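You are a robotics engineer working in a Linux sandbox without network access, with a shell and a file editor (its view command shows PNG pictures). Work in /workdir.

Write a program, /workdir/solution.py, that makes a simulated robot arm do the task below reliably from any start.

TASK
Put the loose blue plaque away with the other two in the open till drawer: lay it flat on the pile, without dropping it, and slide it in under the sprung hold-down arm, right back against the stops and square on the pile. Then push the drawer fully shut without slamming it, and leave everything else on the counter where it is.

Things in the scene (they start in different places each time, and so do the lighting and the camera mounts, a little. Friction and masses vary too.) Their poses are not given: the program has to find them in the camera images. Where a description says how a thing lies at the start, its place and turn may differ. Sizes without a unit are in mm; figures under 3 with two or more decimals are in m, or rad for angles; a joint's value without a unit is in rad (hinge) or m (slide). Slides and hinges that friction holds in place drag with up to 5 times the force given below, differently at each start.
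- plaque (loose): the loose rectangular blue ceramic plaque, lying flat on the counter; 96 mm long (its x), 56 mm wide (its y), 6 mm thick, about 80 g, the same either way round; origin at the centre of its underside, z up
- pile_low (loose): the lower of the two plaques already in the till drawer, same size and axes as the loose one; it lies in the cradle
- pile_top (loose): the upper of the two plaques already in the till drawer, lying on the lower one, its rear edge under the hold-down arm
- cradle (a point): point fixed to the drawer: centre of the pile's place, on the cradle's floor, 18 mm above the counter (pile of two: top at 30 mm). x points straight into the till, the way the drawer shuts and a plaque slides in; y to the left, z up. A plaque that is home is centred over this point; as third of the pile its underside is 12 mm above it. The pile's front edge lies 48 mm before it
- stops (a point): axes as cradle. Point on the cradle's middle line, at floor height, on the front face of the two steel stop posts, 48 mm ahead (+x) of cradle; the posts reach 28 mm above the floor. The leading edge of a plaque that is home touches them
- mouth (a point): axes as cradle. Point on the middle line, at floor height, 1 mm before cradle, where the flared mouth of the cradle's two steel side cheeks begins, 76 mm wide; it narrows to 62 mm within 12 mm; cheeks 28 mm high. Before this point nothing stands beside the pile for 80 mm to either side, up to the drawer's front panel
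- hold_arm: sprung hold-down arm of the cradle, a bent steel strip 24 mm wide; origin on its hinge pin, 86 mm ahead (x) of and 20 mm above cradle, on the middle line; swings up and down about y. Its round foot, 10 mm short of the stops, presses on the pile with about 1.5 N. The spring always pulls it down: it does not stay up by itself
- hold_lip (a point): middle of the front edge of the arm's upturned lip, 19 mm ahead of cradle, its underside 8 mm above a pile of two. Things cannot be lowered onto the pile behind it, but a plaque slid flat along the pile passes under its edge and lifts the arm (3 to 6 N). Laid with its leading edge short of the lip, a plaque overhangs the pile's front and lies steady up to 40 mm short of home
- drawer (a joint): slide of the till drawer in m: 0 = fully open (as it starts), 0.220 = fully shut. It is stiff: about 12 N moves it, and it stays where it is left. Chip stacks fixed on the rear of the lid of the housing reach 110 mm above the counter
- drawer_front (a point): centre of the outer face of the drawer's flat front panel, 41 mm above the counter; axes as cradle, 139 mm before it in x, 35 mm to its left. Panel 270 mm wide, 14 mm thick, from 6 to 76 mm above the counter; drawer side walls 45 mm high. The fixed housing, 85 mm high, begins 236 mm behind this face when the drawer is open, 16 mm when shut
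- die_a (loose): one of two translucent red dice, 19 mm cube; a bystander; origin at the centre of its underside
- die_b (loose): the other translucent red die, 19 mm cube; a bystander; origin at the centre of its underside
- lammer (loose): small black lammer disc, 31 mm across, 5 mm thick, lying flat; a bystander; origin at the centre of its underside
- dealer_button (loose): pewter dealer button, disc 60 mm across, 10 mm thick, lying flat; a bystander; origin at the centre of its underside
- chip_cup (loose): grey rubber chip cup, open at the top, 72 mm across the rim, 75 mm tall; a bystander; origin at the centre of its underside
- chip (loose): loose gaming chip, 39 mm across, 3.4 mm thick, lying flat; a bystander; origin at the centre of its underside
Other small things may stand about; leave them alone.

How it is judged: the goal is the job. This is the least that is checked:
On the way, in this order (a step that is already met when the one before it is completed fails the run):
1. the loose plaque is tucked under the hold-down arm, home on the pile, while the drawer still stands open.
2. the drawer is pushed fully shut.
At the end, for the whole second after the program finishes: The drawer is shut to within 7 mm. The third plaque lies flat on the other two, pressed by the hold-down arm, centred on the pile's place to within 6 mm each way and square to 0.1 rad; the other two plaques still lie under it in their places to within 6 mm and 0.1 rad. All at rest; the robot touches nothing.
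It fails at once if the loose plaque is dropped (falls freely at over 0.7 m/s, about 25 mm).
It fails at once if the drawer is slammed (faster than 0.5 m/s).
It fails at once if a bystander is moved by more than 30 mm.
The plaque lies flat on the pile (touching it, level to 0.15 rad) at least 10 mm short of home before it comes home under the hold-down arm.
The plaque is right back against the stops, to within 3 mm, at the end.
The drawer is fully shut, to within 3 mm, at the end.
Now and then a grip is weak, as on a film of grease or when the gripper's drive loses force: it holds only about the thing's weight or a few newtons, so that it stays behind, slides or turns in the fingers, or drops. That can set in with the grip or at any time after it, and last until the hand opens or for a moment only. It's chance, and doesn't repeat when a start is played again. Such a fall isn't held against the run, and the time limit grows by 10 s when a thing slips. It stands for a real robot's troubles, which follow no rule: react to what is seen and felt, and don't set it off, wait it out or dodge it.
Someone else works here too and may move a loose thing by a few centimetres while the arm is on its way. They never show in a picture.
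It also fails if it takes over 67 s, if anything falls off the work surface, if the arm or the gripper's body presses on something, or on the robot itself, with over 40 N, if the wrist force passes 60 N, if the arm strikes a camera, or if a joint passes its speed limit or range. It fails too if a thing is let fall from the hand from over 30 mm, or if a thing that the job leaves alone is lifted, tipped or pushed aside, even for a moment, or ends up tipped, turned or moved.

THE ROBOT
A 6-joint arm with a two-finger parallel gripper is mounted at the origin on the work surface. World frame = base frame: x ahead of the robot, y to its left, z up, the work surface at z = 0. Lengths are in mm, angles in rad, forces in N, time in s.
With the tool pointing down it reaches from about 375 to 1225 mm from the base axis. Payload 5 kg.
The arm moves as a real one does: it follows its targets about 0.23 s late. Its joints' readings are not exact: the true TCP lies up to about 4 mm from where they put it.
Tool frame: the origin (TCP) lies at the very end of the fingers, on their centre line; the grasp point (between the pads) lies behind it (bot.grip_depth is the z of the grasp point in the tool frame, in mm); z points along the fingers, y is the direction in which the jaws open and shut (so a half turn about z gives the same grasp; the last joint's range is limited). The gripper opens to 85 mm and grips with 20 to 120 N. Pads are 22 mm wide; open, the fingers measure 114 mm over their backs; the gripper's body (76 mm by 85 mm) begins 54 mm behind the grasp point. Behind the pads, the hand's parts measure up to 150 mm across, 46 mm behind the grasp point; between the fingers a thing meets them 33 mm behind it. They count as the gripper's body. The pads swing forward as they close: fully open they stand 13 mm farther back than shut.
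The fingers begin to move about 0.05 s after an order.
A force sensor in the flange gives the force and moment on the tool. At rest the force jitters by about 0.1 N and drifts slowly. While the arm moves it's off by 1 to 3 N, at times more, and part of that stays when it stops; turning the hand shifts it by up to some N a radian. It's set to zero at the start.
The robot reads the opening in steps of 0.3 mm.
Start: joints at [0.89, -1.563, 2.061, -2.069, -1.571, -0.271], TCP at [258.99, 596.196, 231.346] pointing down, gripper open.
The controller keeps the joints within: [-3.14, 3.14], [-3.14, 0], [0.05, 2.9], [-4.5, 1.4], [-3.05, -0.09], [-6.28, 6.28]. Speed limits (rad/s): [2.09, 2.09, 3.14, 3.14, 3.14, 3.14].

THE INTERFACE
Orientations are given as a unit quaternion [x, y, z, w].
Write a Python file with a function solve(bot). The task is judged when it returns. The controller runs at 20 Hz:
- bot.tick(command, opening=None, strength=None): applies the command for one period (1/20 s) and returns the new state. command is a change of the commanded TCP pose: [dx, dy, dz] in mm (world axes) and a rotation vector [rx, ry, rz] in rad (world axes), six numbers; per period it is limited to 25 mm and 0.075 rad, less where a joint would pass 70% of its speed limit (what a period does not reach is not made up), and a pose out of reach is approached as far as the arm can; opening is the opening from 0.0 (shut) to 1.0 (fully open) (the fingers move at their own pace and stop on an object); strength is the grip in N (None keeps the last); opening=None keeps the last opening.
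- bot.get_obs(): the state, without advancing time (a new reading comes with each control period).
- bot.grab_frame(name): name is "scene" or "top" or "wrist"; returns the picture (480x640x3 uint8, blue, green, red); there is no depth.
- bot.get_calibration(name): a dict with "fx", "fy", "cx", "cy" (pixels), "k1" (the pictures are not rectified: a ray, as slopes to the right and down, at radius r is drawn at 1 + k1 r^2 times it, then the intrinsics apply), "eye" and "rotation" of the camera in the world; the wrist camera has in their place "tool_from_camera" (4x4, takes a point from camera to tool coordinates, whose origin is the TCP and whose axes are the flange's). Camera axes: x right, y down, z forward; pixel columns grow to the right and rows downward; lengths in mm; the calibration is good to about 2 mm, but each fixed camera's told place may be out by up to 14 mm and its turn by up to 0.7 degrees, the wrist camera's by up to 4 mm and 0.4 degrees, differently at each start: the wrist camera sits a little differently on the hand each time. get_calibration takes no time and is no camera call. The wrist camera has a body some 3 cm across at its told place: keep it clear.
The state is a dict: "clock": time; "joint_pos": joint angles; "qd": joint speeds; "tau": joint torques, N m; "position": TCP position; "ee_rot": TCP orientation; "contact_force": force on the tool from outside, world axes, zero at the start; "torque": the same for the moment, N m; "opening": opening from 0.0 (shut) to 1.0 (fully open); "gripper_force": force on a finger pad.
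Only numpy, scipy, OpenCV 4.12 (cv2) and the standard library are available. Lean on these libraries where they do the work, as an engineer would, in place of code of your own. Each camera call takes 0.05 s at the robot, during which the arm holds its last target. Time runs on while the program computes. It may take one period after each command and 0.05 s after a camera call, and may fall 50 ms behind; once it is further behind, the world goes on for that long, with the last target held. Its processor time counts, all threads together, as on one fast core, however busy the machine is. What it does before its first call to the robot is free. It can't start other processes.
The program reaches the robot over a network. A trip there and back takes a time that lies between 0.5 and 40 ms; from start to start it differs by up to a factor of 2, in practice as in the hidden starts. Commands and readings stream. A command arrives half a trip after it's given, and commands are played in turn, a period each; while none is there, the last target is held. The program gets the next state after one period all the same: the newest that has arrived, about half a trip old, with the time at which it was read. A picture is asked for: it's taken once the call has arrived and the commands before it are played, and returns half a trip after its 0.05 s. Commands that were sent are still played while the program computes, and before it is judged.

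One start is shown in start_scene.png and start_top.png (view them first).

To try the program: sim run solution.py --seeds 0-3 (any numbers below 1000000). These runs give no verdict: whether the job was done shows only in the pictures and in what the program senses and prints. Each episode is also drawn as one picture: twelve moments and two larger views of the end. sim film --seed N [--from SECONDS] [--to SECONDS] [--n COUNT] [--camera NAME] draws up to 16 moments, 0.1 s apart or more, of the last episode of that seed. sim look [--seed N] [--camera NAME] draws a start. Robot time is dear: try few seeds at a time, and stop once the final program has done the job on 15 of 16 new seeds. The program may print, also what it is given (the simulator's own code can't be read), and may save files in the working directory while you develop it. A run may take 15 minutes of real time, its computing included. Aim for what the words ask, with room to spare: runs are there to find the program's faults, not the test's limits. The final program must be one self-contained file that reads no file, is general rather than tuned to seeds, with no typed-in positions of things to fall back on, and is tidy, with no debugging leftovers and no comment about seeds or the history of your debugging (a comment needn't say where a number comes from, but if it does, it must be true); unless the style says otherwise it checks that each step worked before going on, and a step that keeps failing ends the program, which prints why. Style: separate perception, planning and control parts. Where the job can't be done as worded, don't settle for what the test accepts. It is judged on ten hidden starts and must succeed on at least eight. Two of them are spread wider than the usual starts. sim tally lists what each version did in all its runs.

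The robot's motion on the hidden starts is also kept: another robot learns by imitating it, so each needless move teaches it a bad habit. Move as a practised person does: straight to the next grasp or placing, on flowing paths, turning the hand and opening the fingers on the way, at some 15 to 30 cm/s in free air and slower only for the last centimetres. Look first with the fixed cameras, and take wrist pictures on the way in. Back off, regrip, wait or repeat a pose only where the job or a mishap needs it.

View /workdir/start_scene.png

View /workdir/start_top.png

```bash
cd /workdir; ls -la; sim --help; sim run --help; sim look --help; sim film --help; nproc; python3 -V
```

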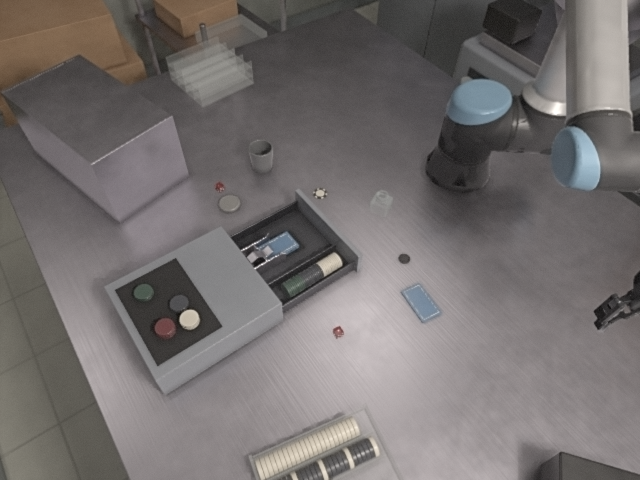

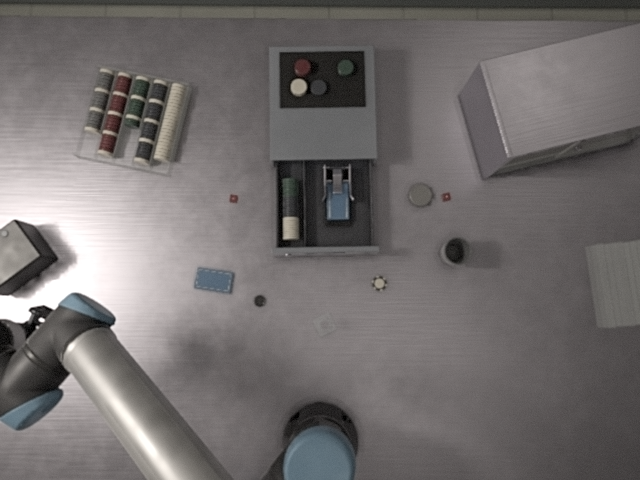

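```text
total 756
drwxr-xr-x  3 agent agent   4096 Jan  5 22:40 .
drwxr-xr-x 23 root  root    4096 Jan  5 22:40 ..
drwxr-xr-x  2 agent agent   4096 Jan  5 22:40 pics
-rw-r--r--  1 agent agent 380162 Jan  1  1970 start_scene.png
-rw-r--r--  1 agent agent 380410 Jan  1  1970 start_top.png
usage: sim [-h] {run,look,film,tally} ...

positional arguments:
  {run,look,film,tally}

options:
  -h, --help            show this help message and exit
usage: sim run [-h] [--seeds SEEDS] [--film] program

positional arguments:
  program

options:
  -h, --help     show this help message and exit
  --seeds SEEDS
  --film
usage: sim look [-h] [--seed SEED] [--camera CAMERA]

options:
  -h, --help       show this help message and exit
  --seed SEED
  --camera CAMERA
usage: sim film [-h] [--seed SEED] [--from START] [--to STOP] [--n N]
                [--camera CAMERA]

options:
  -h, --help       show this help message and exit
  --seed SEED
  --from START
  --to STOP
  --n N
  --camera CAMERA
4
Python 3.13.15
```

```bash
cd /workdir; for s in 1 2 3 4 5 6; do sim look --seed $s --camera top; done; sim look --seed 1 --camera wrist; ls pics; sim tally
```

```text
picture: /workdir/pics/look_1.png
picture: /workdir/pics/look_2.png
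picture: /workdir/pics/look_3.png
picture: /workdir/pics/look_4.png
picture: /workdir/pics/look_5.png
picture: /workdir/pics/look_6.png
picture: /workdir/pics/look_7.png
look_1.png
look_2.png
look_3.png
look_4.png
look_5.png
look_6.png
look_7.png
no runs yet
```

```bash
cd /workdir; python3 -c "
import cv2,numpy as np
I=[cv2.imread(f'pics/look_{i}.png') for i in range(1,8)]
print([i.shape for i in I])
cv2.imwrite('m.png',np.vstack([np.hstack(I[:3]),np.hstack(I[3:6])]))"
```

View /workdir/m.png

View /workdir/pics/look_7.png

```text
[(480, 640, 3), (480, 640, 3), (480, 640, 3), (480, 640, 3), (480, 640, 3), (480, 640, 3), (480, 640, 3)]
```

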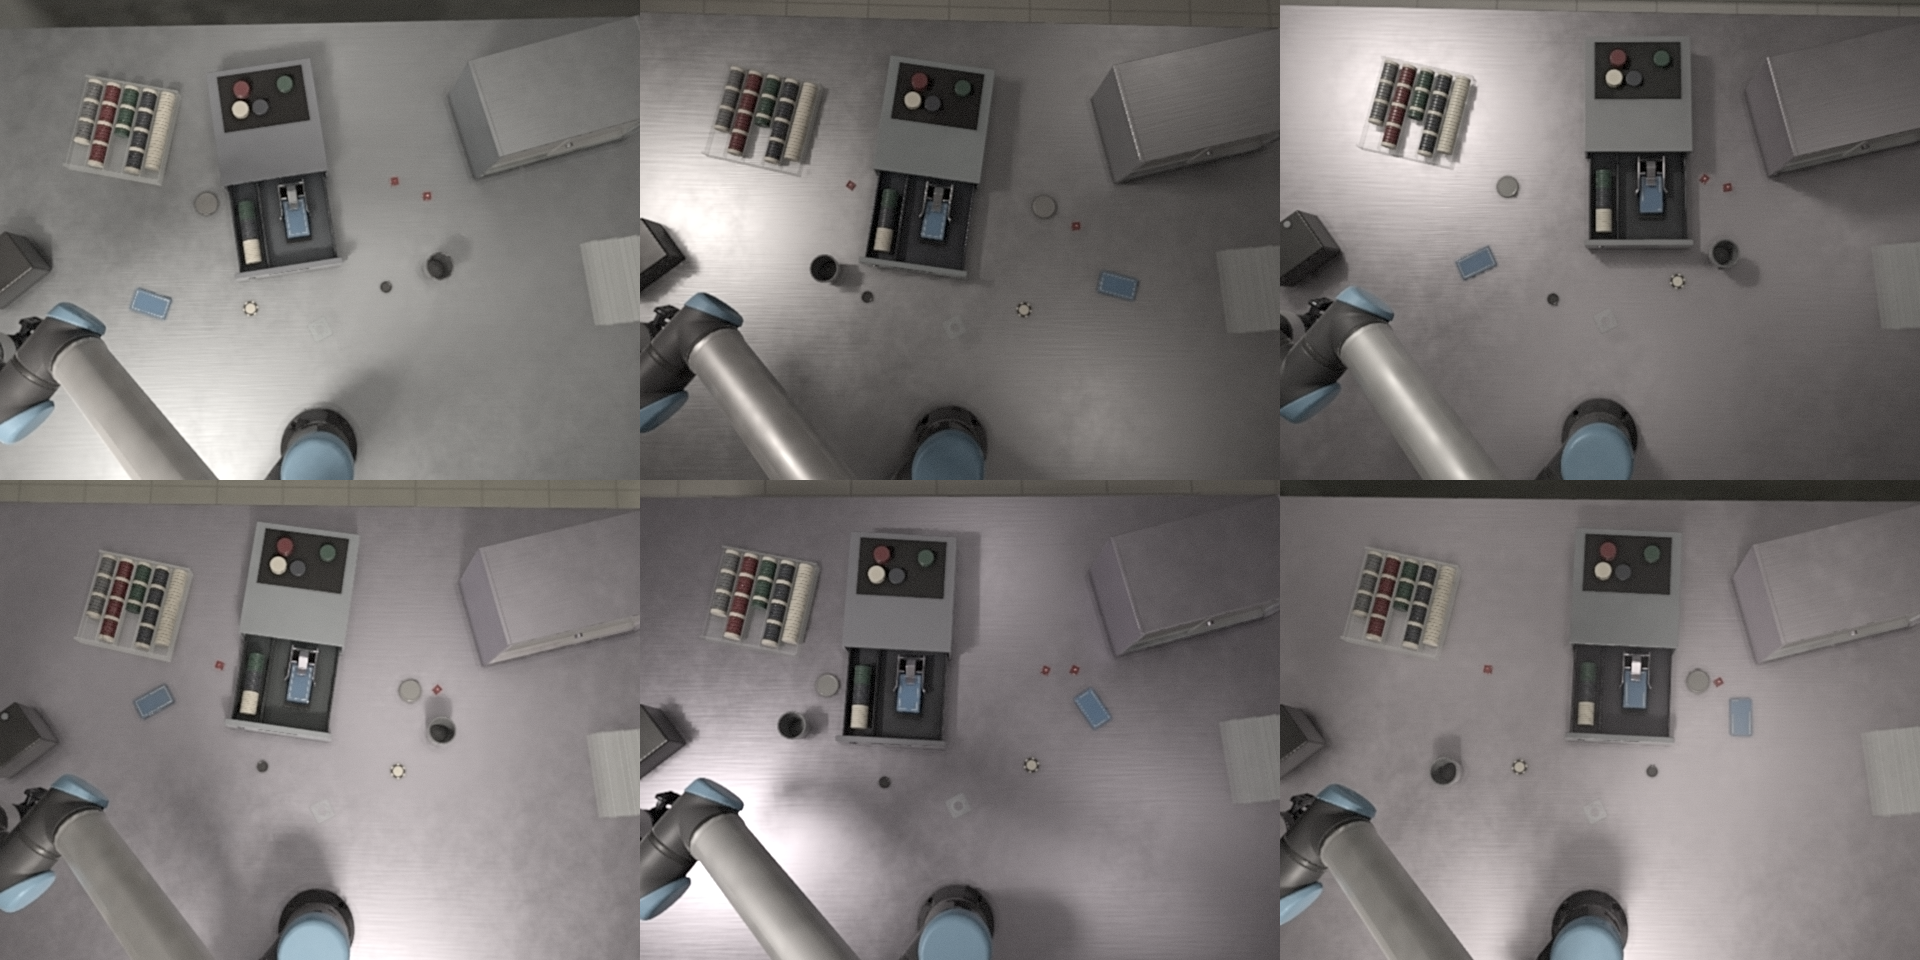

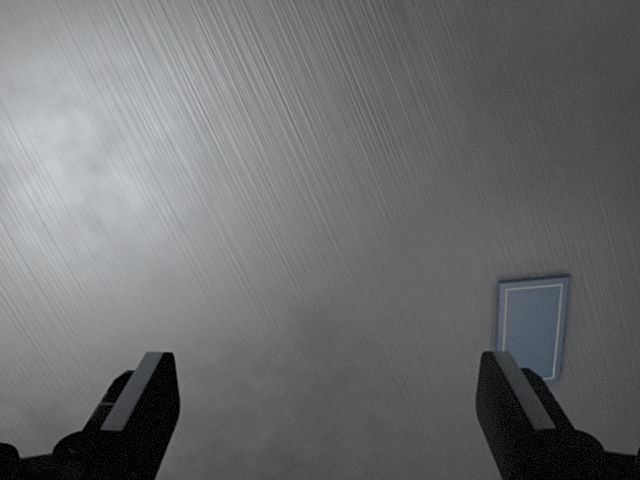

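```bash
cd /workdir; mkdir -p d; cat > probe.py <<'E'
import numpy as np, cv2, pickle
def solve(bot):
    print(bot.get_obs(), bot.grip_depth)
    out={}
    for n in ('top','scene','wrist'):
        c=bot.get_calibration(n); print(n,c); out[n]=(c,bot.grab_frame(n))
    out['obs']=bot.get_obs()
    pickle.dump(out,open('d/probe.pkl','wb'))
    print([a for a in dir(bot) if not a.startswith('_')])
E
sim run probe.py --seeds 1; ls d
```

```text
seed 1: ran (1.57 s)
  peaks (forces smoothed over 0.04 s; joint_speed as a share of its limit): {'wrist_N': 0.02, 'joint_speed': 0.0}
  printed:
    {'clock': 0.0, 'joint_pos': array([ 0.8900003 , -1.56329905,  2.06120015, -2.06880104, -1.57079926,
           -0.27099933]), 'qd': array([-0.00049802,  0.00018574, -0.00110428, -0.00054451,  0.00141294,
            0.0018192 ]), 'tau': array([ 1.26299270e-02, -4.23403037e+01, -4.13788664e+01, -4.11720673e+00,
            1.21345940e-02,  1.10788057e-02]), 'position': array([258.9900867 , 596.19644801, 231.34558202]), 'ee_rot': array([ 8.36188635e-01,  5.48441942e-01,  4.97895405e-05, -1.43794870e-05]), 'contact_force': array([0., 0., 0.]), 'torque': array([0.01401559, 0.00934319, 0.00528123]), 'gripper_force': 0.0, 'opening': 1.0000936768149882} -18.700000000000003
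    top {'fx': 580.683362384234, 'fy': 580.683362384234, 'cx': 321.76085896064546, 'cy': 237.66750927136607, 'k1': 0.008248068174739125, 'eye': array([ 306.35845736,   -8.28685834, 1498.9589377 ]), 'rotation': array([-0.69815967,  0.71273095, -0.04530653,  0.0503486 ])}
    scene {'fx': 486.58894635175784, 'fy': 486.58894635175784, 'cx': 318.6299940976938, 'cy': 235.41556176615254, 'k1': 0.008322422882528354, 'eye': array([ 956.30595596,  588.11814899, 1010.52084345]), 'rotation': array([ 0.29763224,  0.89942055, -0.30294637, -0.10334997])}
    wrist {'fx': 536.515810586362, 'fy': 536.515810586362, 'cx': 326.1302190986521, 'cy': 242.62894158053325, 'k1': -0.15822259040535752, 'tool_from_camera': array([[ 5.74815099e-04, -9.47107107e-01, -3.20917118e-01,
             8.41422688e+01],
           [ 9.99998978e-01,  1.24424162e-04,  1.42395490e-03,
            -2.67380273e+00],
           [-1.30870796e-03, -3.20917609e-01,  9.47106211e-01,
            -1.43141597e+02],
           [ 0.00000000e+00,  0.00000000e+00,  0.00000000e+00,
             1.00000000e+00]])}
    ['Unreachable', 'get_calibration', 'get_obs', 'grab_frame', 'grip_depth', 'tick']
1 run
probe.pkl
```

```bash
cd /workdir; mkdir -p L; for s in $(seq 10 39); do for c in top scene; do f=$(sim look --seed $s --camera $c | cut -d' ' -f2); mv $f L/${c}_$s.png; done; done; python3 -c "
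import cv2,numpy as np
I=[cv2.imread(f'L/top_{i}.png')[110:370,70:570] for i in range(10,38)]
cv2.imwrite('m.png',np.vstack([np.hstack(I[k:k+4]) for k in range(0,28,4)]))
a=cv2.imread('start_top.png');cv2.imwrite('z.png',cv2.resize(a[140:320,180:420],None,fx=5,fy=5,interpolation=cv2.INTER_CUBIC))
print(a[280,213],a[207,338],a[460,320],a[308,88],a[320,200],a[230,340])"
```

View /workdir/m.png

View /workdir/z.png

```text
[119 104  88] [110  94  78] [125 116  99] [122 112  96] [137 137 143] [51 51 52]
```

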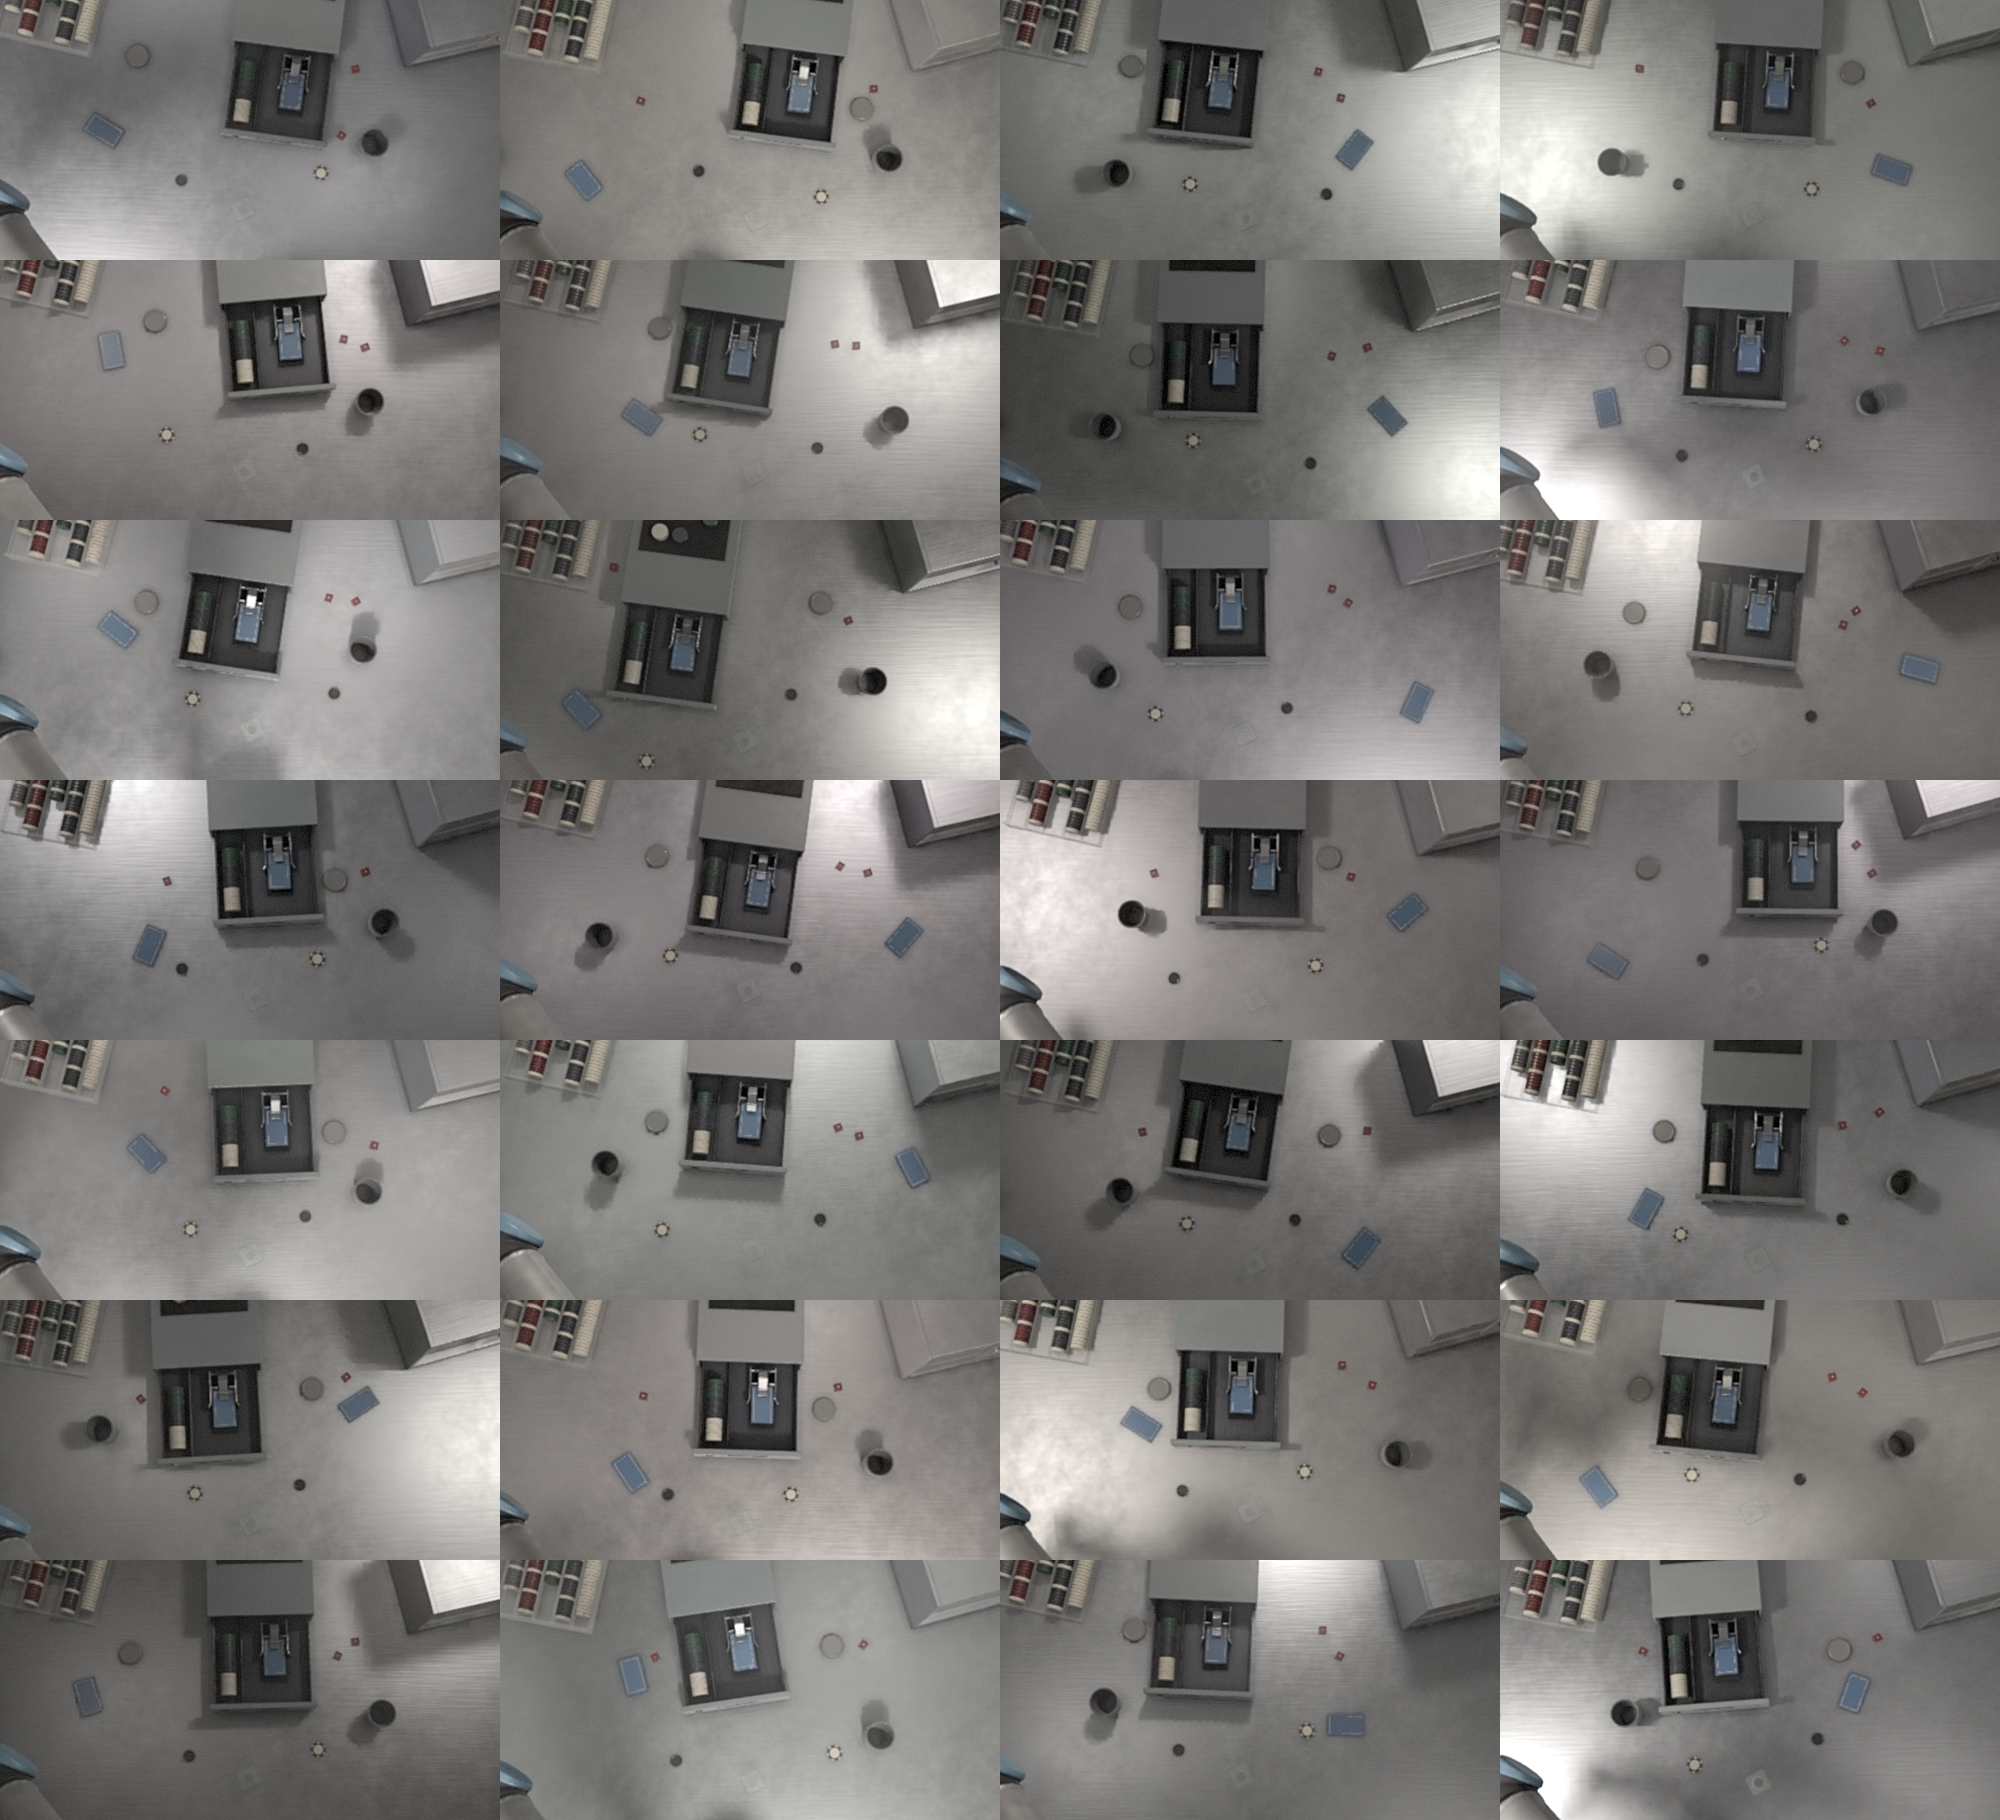

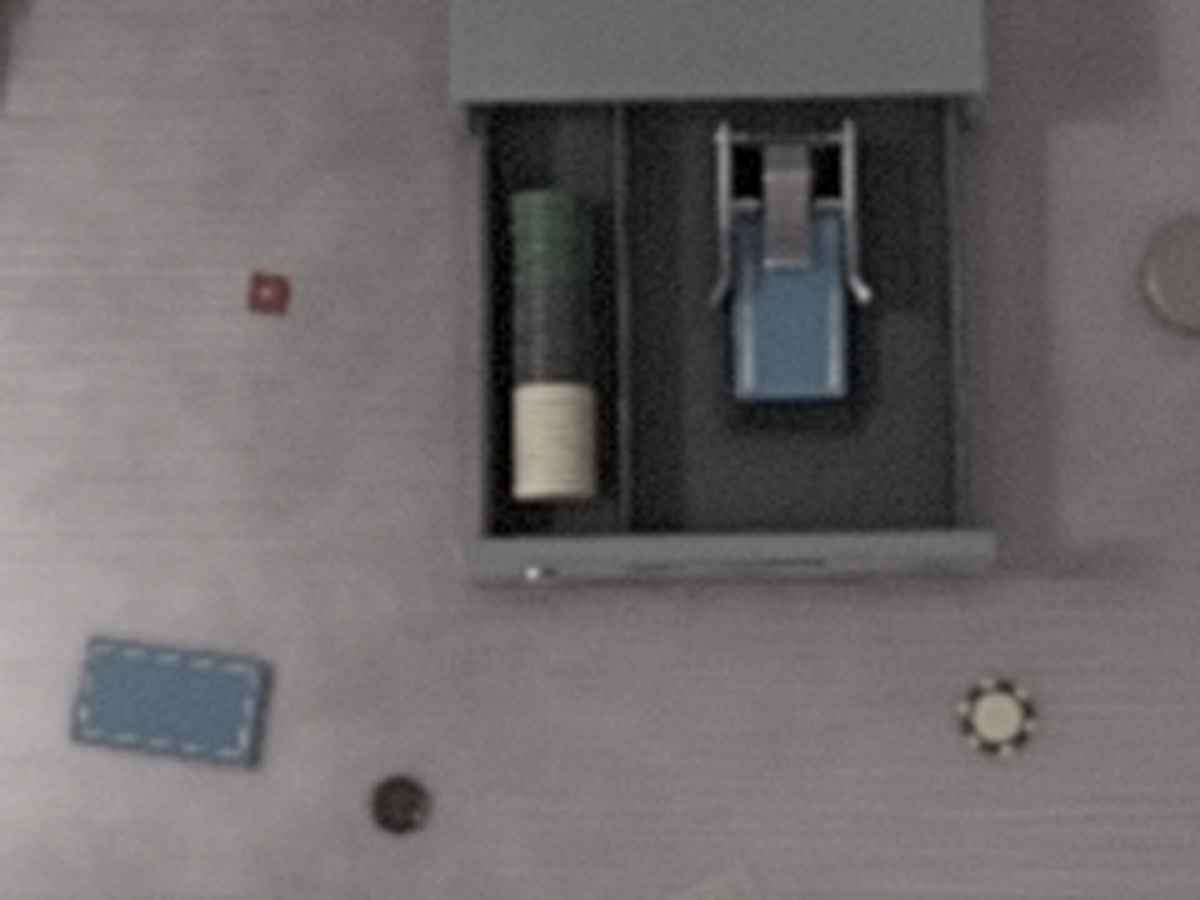

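```bash
cd /workdir; cat > base.py <<'E'
from dataclasses import dataclass

import cv2
import numpy as np
from scipy.spatial.transform import Rotation

PLAQUE_LENGTH, PLAQUE_WIDTH, PLAQUE_THICKNESS = 96.0, 56.0, 6.0
PILE_TOP = 30.0

def transform(rotation, translation):
    matrix = np.eye(4)
    matrix[:3, :3], matrix[:3, 3] = rotation.as_matrix(), translation
    return matrix

def level_frame(position, yaw):
    return transform(Rotation.from_euler("z", yaw), position)

def apply(frame, points):
    return np.asarray(points, float) @ frame[:3, :3].T + frame[:3, 3]

def yaw_of(frame):
    return np.arctan2(frame[1, 0], frame[0, 0])

def wrap(angle, period=2 * np.pi):
    return (angle + period / 2) % period - period / 2

class View:
    def __init__(self, image, calibration, pose):
        self.image, self.pose = image, pose
        self.focal = np.array([calibration["fx"], calibration["fy"]])
        self.centre = np.array([calibration["cx"], calibration["cy"]])
        self.k1 = calibration["k1"]

    def project(self, points):
        local = (points - self.pose[:3, 3]) @ self.pose[:3, :3]
        slopes = local[..., :2] / np.maximum(local[..., 2:], 1.0)
        radius2 = np.minimum((slopes ** 2).sum(-1, keepdims=True), 1.0)
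        return slopes * (1 + self.k1 * radius2) * self.focal + self.centre

    def on_plane(self, pixels, height):
        drawn = (np.asarray(pixels, float) - self.centre) / self.focal
        slopes = cv2.undistortPoints(drawn.reshape(-1, 1, 2), np.eye(3), np.array([self.k1, 0, 0, 0]))
        rays = np.c_[slopes.reshape(-1, 2), np.ones(len(slopes))] @ self.pose[:3, :3].T
        eye = self.pose[:3, 3]
        return eye + rays * (height - eye[2]) / rays[:, 2:]

    def sample(self, layer, points):
        pixels = self.project(points).astype(np.float32)
        return cv2.remap(layer, pixels, None, cv2.INTER_LINEAR, borderMode=cv2.BORDER_REPLICATE)

def blueness(image):
    blue, green, red = cv2.split(cv2.GaussianBlur(image, (0, 0), 1.0).astype(np.float32))
    ratio = (blue - red) / (blue + red + 20)
    return ratio - np.median(ratio[::8, ::8])

def blue_patches(view, min_pixels=150):
    mask = (blueness(view.image) > 0.06).astype(np.uint8)
    mask = cv2.morphologyEx(mask, cv2.MORPH_OPEN, np.ones((3, 3), np.uint8))
    contours, _ = cv2.findContours(mask, cv2.RETR_EXTERNAL, cv2.CHAIN_APPROX_NONE)
    return [c[:, 0] for c in contours if cv2.contourArea(c) > min_pixels]

def patch_box(view, contour, height):
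    outline = view.on_plane(contour, height)[:, :2].astype(np.float32)
    centre, (length, width), degrees = cv2.minAreaRect(outline)
    if length < width:
        length, width, degrees = width, length, degrees + 90
    return level_frame([*centre, height], np.radians(degrees)), length, width, cv2.contourArea(outline)/(length*width)

def grid(frame, xs, ys, z=0.0):
    x, y = np.meshgrid(xs, ys)
    return apply(frame, np.dstack([x, y, np.full(x.shape, z)]))

def till_yaw(view, centre):
    grey = cv2.cvtColor(view.image, cv2.COLOR_BGR2GRAY).astype(np.float32)
    bearing = np.arctan2(centre[1], centre[0])
    plan = view.sample(grey, grid(level_frame([*centre[:2], 80], bearing), np.arange(-160, 340, 2.5), np.arange(-130, 200, 2.5)))
    plan = cv2.GaussianBlur(plan, (0, 0), 1.5)
    g = cv2.Scharr(plan, -1, 1, 0) + 1j * cv2.Scharr(plan, -1, 0, 1)
    angle, weight = np.angle(g), np.abs(g) ** 2
    yaw = np.angle((weight * np.exp(4j * angle)).sum()) / 4
    for _ in range(4):
        off = wrap(angle - yaw, np.pi / 2)
        yaw += np.average(off, weights=weight * np.exp(-(off / 0.15) ** 2))
    return bearing + yaw
def fixed(img,c): return View(img,c,transform(Rotation.from_quat(c['rotation']),c['eye']))
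E
cat > t1.py <<'E'
from base import *
import pickle
P=pickle.load(open('d/probe.pkl','rb'))
for s in range(10,40):
  for cam in ('top','scene'):
    v=fixed(cv2.imread(f'L/{cam}_{s}.png'),P[cam][0]); o=[]
    g=cv2.cvtColor(v.image,cv2.COLOR_BGR2GRAY); b=blueness(v.image)
    for c in blue_patches(v):
        f,l,w,fill=patch_box(v,c,6)
        if l>125 or w>85 or w<35: continue
        ring=apply(f,[[[70*np.cos(a),55*np.sin(a),0] for a in np.arange(0,6.28,.2)]])
        ins=grid(f,np.arange(-20,21,5),np.arange(-15,16,5))
        o.append(f"({f[0,3]:.0f},{f[1,3]:.0f}) {l:.0f}x{w:.0f} f{fill:.2f} r{np.median(v.sample(g,ring))/np.median(v.sample(g,ins)):.2f} b{np.median(v.sample(b,ins)):.2f} y{wrap(yaw_of(f),np.pi):.2f}"+(f" T{till_yaw(v,f[:3,3]):.3f}" if abs(f[1,3])<170 else ''))
    print(s,cam,' | '.join(o))
E
python3 t1.py
```

```text
10 top (511,385) 88x49 f0.84 r1.32 b0.12 y1.02 | (603,-106) 99x66 f0.72 r0.71 b0.13 y-0.10 T-0.157
10 scene (480,356) 93x50 f0.85 r1.47 b0.12 y1.03 | (560,-146) 97x59 f0.61 r0.55 b0.11 y-0.60 T-0.147
11 top (383,435) 96x57 f0.92 r1.26 b0.16 y0.67 | (595,-127) 105x70 f0.78 r0.56 b0.13 y-0.14 T-0.157
11 scene (423,430) 89x52 f0.91 r1.87 b0.15 y0.69 | (611,-134) 102x75 f0.68 r0.59 b0.16 y-0.39 T-0.169
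12 top (448,-262) 92x52 f0.90 r1.68 b0.14 y-0.69 | (613,80) 106x73 f0.75 r0.48 b0.15 y-0.09 T-0.126
12 scene (608,73) 95x68 f0.65 r0.45 b0.14 y-0.28 T-0.143 | (463,-229) 86x51 f0.87 r1.52 b0.14 y-0.75
13 top (323,640) 110x39 f0.64 r1.54 b0.09 y1.24 | (394,-354) 94x53 f0.89 r1.40 b0.13 y1.22 | (609,-68) 109x68 f0.81 r0.61 b0.16 y-0.03 T-0.081
13 scene (617,-71) 99x75 f0.65 r0.54 b0.13 y-0.20 T-0.041 | (442,-328) 94x55 f0.87 r1.15 b0.17 y1.25
14 top (618,365) 75x37 f0.79 r1.10 b0.07 y0.14 | (630,-101) 104x66 f0.76 r0.70 b0.12 y-0.02 T0.062
14 scene (589,346) 90x54 f0.88 r1.19 b0.13 y0.15 | (590,-122) 94x70 f0.63 r0.56 b0.14 y-0.07 T0.079
15 top (439,287) 88x48 f0.87 r1.27 b0.10 y0.93 | (584,30) 90x67 f0.79 r0.69 b0.12 y-0.19 T-0.168
15 scene (439,292) 97x57 f0.93 r1.30 b0.16 y0.93 | (571,24) 104x76 f0.68 r0.44 b0.16 y-0.31 T-0.153
16 top (431,-345) 90x52 f0.90 r1.76 b0.13 y0.70 | (569,73) 106x70 f0.76 r0.45 b0.15 y-0.02 T-0.045
16 scene (556,92) 73x60 f0.74 r0.70 b0.10 y0.03 T-0.029 | (454,-297) 81x45 f0.84 r1.74 b0.11 y0.68
17 top (335,631) 122x42 f0.62 r1.42 b0.09 y1.22 | (468,378) 89x52 f0.85 r1.41 b0.11 y0.15 | (602,7) 106x71 f0.85 r0.55 b0.17 y-0.02 T-0.073
17 scene (467,367) 97x57 f0.91 r1.26 b0.18 y0.26 | (605,6) 94x70 f0.62 r0.49 b0.09 y-0.11 T-0.009
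18 top (565,349) 94x54 f0.90 r1.25 b0.14 y0.89 | (574,10) 102x67 f0.74 r0.58 b0.13 y-0.18 T-0.164
18 scene (546,355) 78x44 f0.85 r1.57 b0.09 y0.93 | (560,13) 103x66 f0.65 r0.48 b0.13 y-0.43 T-0.119
19 top (361,440) 98x59 f0.92 r1.14 b0.15 y0.74 | (501,178) 102x72 f0.75 r0.55 b0.15 y-0.19
19 scene (381,418) 98x59 f0.91 r1.01 b0.18 y0.75 | (507,154) 99x71 f0.69 r0.57 b0.16 y-0.25 T-0.118
20 top (361,-418) 89x50 f0.91 r1.46 b0.13 y-0.48 | (608,55) 107x68 f0.81 r0.58 b0.15 y-0.02 T-0.011
20 scene (585,21) 86x61 f0.59 r0.83 b0.10 y-0.25 T0.007 | (361,-430) 90x55 f0.86 r1.69 b0.15 y-0.45
21 top (448,-428) 95x56 f0.91 r1.13 b0.14 y1.28 | (601,-20) 101x68 f0.81 r0.70 b0.14 y-0.02 T-0.131
21 scene (604,-67) 99x80 f0.71 r0.48 b0.14 y-0.16 T-0.101 | (473,-457) 104x59 f0.88 r0.93 b0.17 y1.27
22 top (418,267) 92x54 f0.89 r1.57 b0.14 y-0.40 | (607,-72) 109x71 f0.77 r0.61 b0.15 y-0.02 T0.033
22 scene (440,284) 89x52 f0.88 r1.16 b0.13 y-0.39 | (598,-44) 96x68 f0.68 r0.57 b0.13 y-0.15 T0.018
23 top (426,-388) 93x53 f0.90 r1.57 b0.16 y-0.73 | (556,-18) 94x70 f0.78 r0.74 b0.15 y-0.22 T-0.155
23 scene (569,-10) 99x70 f0.66 r0.55 b0.13 y-0.37 T-0.150 | (467,-339) 91x55 f0.87 r1.02 b0.15 y-0.74
24 top (490,-400) 96x56 f0.91 r1.34 b0.16 y-0.88 | (604,-32) 107x71 f0.78 r0.49 b0.17 y-0.03 T-0.042
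24 scene (598,-20) 99x79 f0.69 r0.41 b0.16 y-0.13 T-0.045 | (509,-358) 99x61 f0.86 r1.02 b0.17 y-0.92
25 top (379,372) 84x45 f0.80 r1.18 b0.08 y0.98 | (623,-135) 102x65 f0.77 r0.66 b0.13 y-0.03 T-0.033
25 scene (410,374) 82x51 f0.87 r1.10 b0.10 y0.93 | (604,-136) 100x77 f0.68 r0.35 b0.16 y-0.24 T-0.083
26 top (553,274) 94x55 f0.89 r1.28 b0.13 y0.77 | (613,-65) 101x68 f0.75 r0.63 b0.15 y-0.02 T0.017
26 scene (554,299) 88x48 f0.88 r1.67 b0.11 y0.79 | (610,-40) 99x72 f0.66 r0.53 b0.13 y-0.06 T0.066
27 top (503,-415) 94x55 f0.88 r1.35 b0.15 y0.41 | (635,2) 104x68 f0.74 r0.66 b0.14 y-0.02 T-0.093
27 scene (627,24) 100x72 f0.69 r0.44 b0.15 y-0.22 T-0.078 | (530,-348) 93x59 f0.85 r1.02 b0.16 y0.44
28 top (299,-272) 97x56 f0.90 r1.38 b0.17 y-0.70 | (605,33) 109x72 f0.73 r0.55 b0.15 y-0.13 T-0.166
28 scene (635,26) 99x69 f0.66 r0.49 b0.15 y-0.27 T-0.140 | (365,-250) 91x58 f0.88 r0.98 b0.15 y-0.65
29 top (409,274) 92x54 f0.90 r1.50 b0.15 y-0.50 | (556,-40) 106x68 f0.83 r0.59 b0.16 y-0.02 T-0.069
29 scene (442,310) 82x51 f0.90 r1.16 b0.10 y-0.55 | (563,-3) 97x70 f0.70 r0.54 b0.15 y-0.21 T-0.087
30 top (566,-278) 93x53 f0.88 r1.62 b0.14 y-1.04 | (562,73) 103x70 f0.77 r0.55 b0.14 y-0.02 T0.034
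30 scene (589,59) 97x72 f0.66 r0.60 b0.14 y-0.11 T0.018 | (602,-263) 86x46 f0.87 r1.66 b0.11 y-1.04
31 top (402,316) 98x56 f0.91 r1.29 b0.17 y0.59 | (569,-26) 106x70 f0.79 r0.56 b0.15 y-0.03 T-0.051
31 scene (597,-54) 94x67 f0.70 r0.67 b0.14 y-0.12 T0.014
32 top (526,288) 93x53 f0.92 r1.57 b0.15 y0.98 | (598,27) 109x73 f0.81 r0.61 b0.18 y-0.01 T-0.046
32 scene (500,273) 91x53 f0.87 r1.00 b0.09 y1.01 | (558,9) 101x79 f0.71 r0.58 b0.17 y-0.10 T-0.024
33 top (366,397) 98x57 f0.91 r1.40 b0.16 y0.65 | (573,69) 109x73 f0.79 r0.57 b0.17 y-0.13 T-0.112
33 scene (350,395) 89x51 f0.91 r1.33 b0.13 y0.65 | (540,83) 96x67 f0.71 r0.61 b0.14 y-0.19 T-0.085
34 top (498,428) 78x39 f0.86 r1.28 b0.08 y0.26 | (588,-58) 98x65 f0.73 r0.65 b0.13 y-0.02 T0.001
34 scene (497,407) 86x46 f0.89 r1.21 b0.10 y0.28 | (565,-80) 89x69 f0.67 r0.53 b0.14 y-0.11 T0.020
35 top (550,309) 95x57 f0.91 r1.09 b0.13 y0.27 | (605,21) 105x71 f0.79 r0.61 b0.14 y0.04 T0.129
35 scene (566,296) 87x50 f0.88 r1.52 b0.11 y0.23 | (607,6) 99x70 f0.71 r0.42 b0.14 y-0.01 T0.132
36 top (87,772) 120x53 f0.69 r0.72 b0.12 y-1.00 | (409,-241) 85x54 f0.89 r1.27 b0.12 y1.55 | (616,93) 81x65 f0.78 r0.78 b0.11 y-0.15 T-0.061
36 scene (638,60) 98x60 f0.60 r0.54 b0.10 y-0.33 T-0.022 | (467,-241) 89x52 f0.90 r1.19 b0.13 y1.56
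37 top (492,-263) 96x58 f0.90 r1.18 b0.16 y-0.39 | (595,67) 108x73 f0.80 r0.48 b0.17 y0.08 T0.060
37 scene (542,-223) 87x53 f0.87 r1.09 b0.13 y-0.36
38 top (424,241) 93x58 f0.86 r1.24 b0.13 y1.42 | (623,-126) 102x68 f0.79 r0.58 b0.15 y-0.03 T-0.001
38 scene (425,253) 95x57 f0.91 r1.11 b0.13 y1.41 | (620,-111) 101x80 f0.69 r0.40 b0.17 y-0.04 T0.048
39 top (348,453) 95x55 f0.89 r1.39 b0.14 y-1.49 | (571,-45) 101x65 f0.72 r0.71 b0.13 y-0.02 T-0.072
39 scene (362,419) 90x53 f0.88 r1.28 b0.12 y-1.47 | (590,-67) 92x67 f0.64 r0.57 b0.13 y-0.18 T-0.014
```

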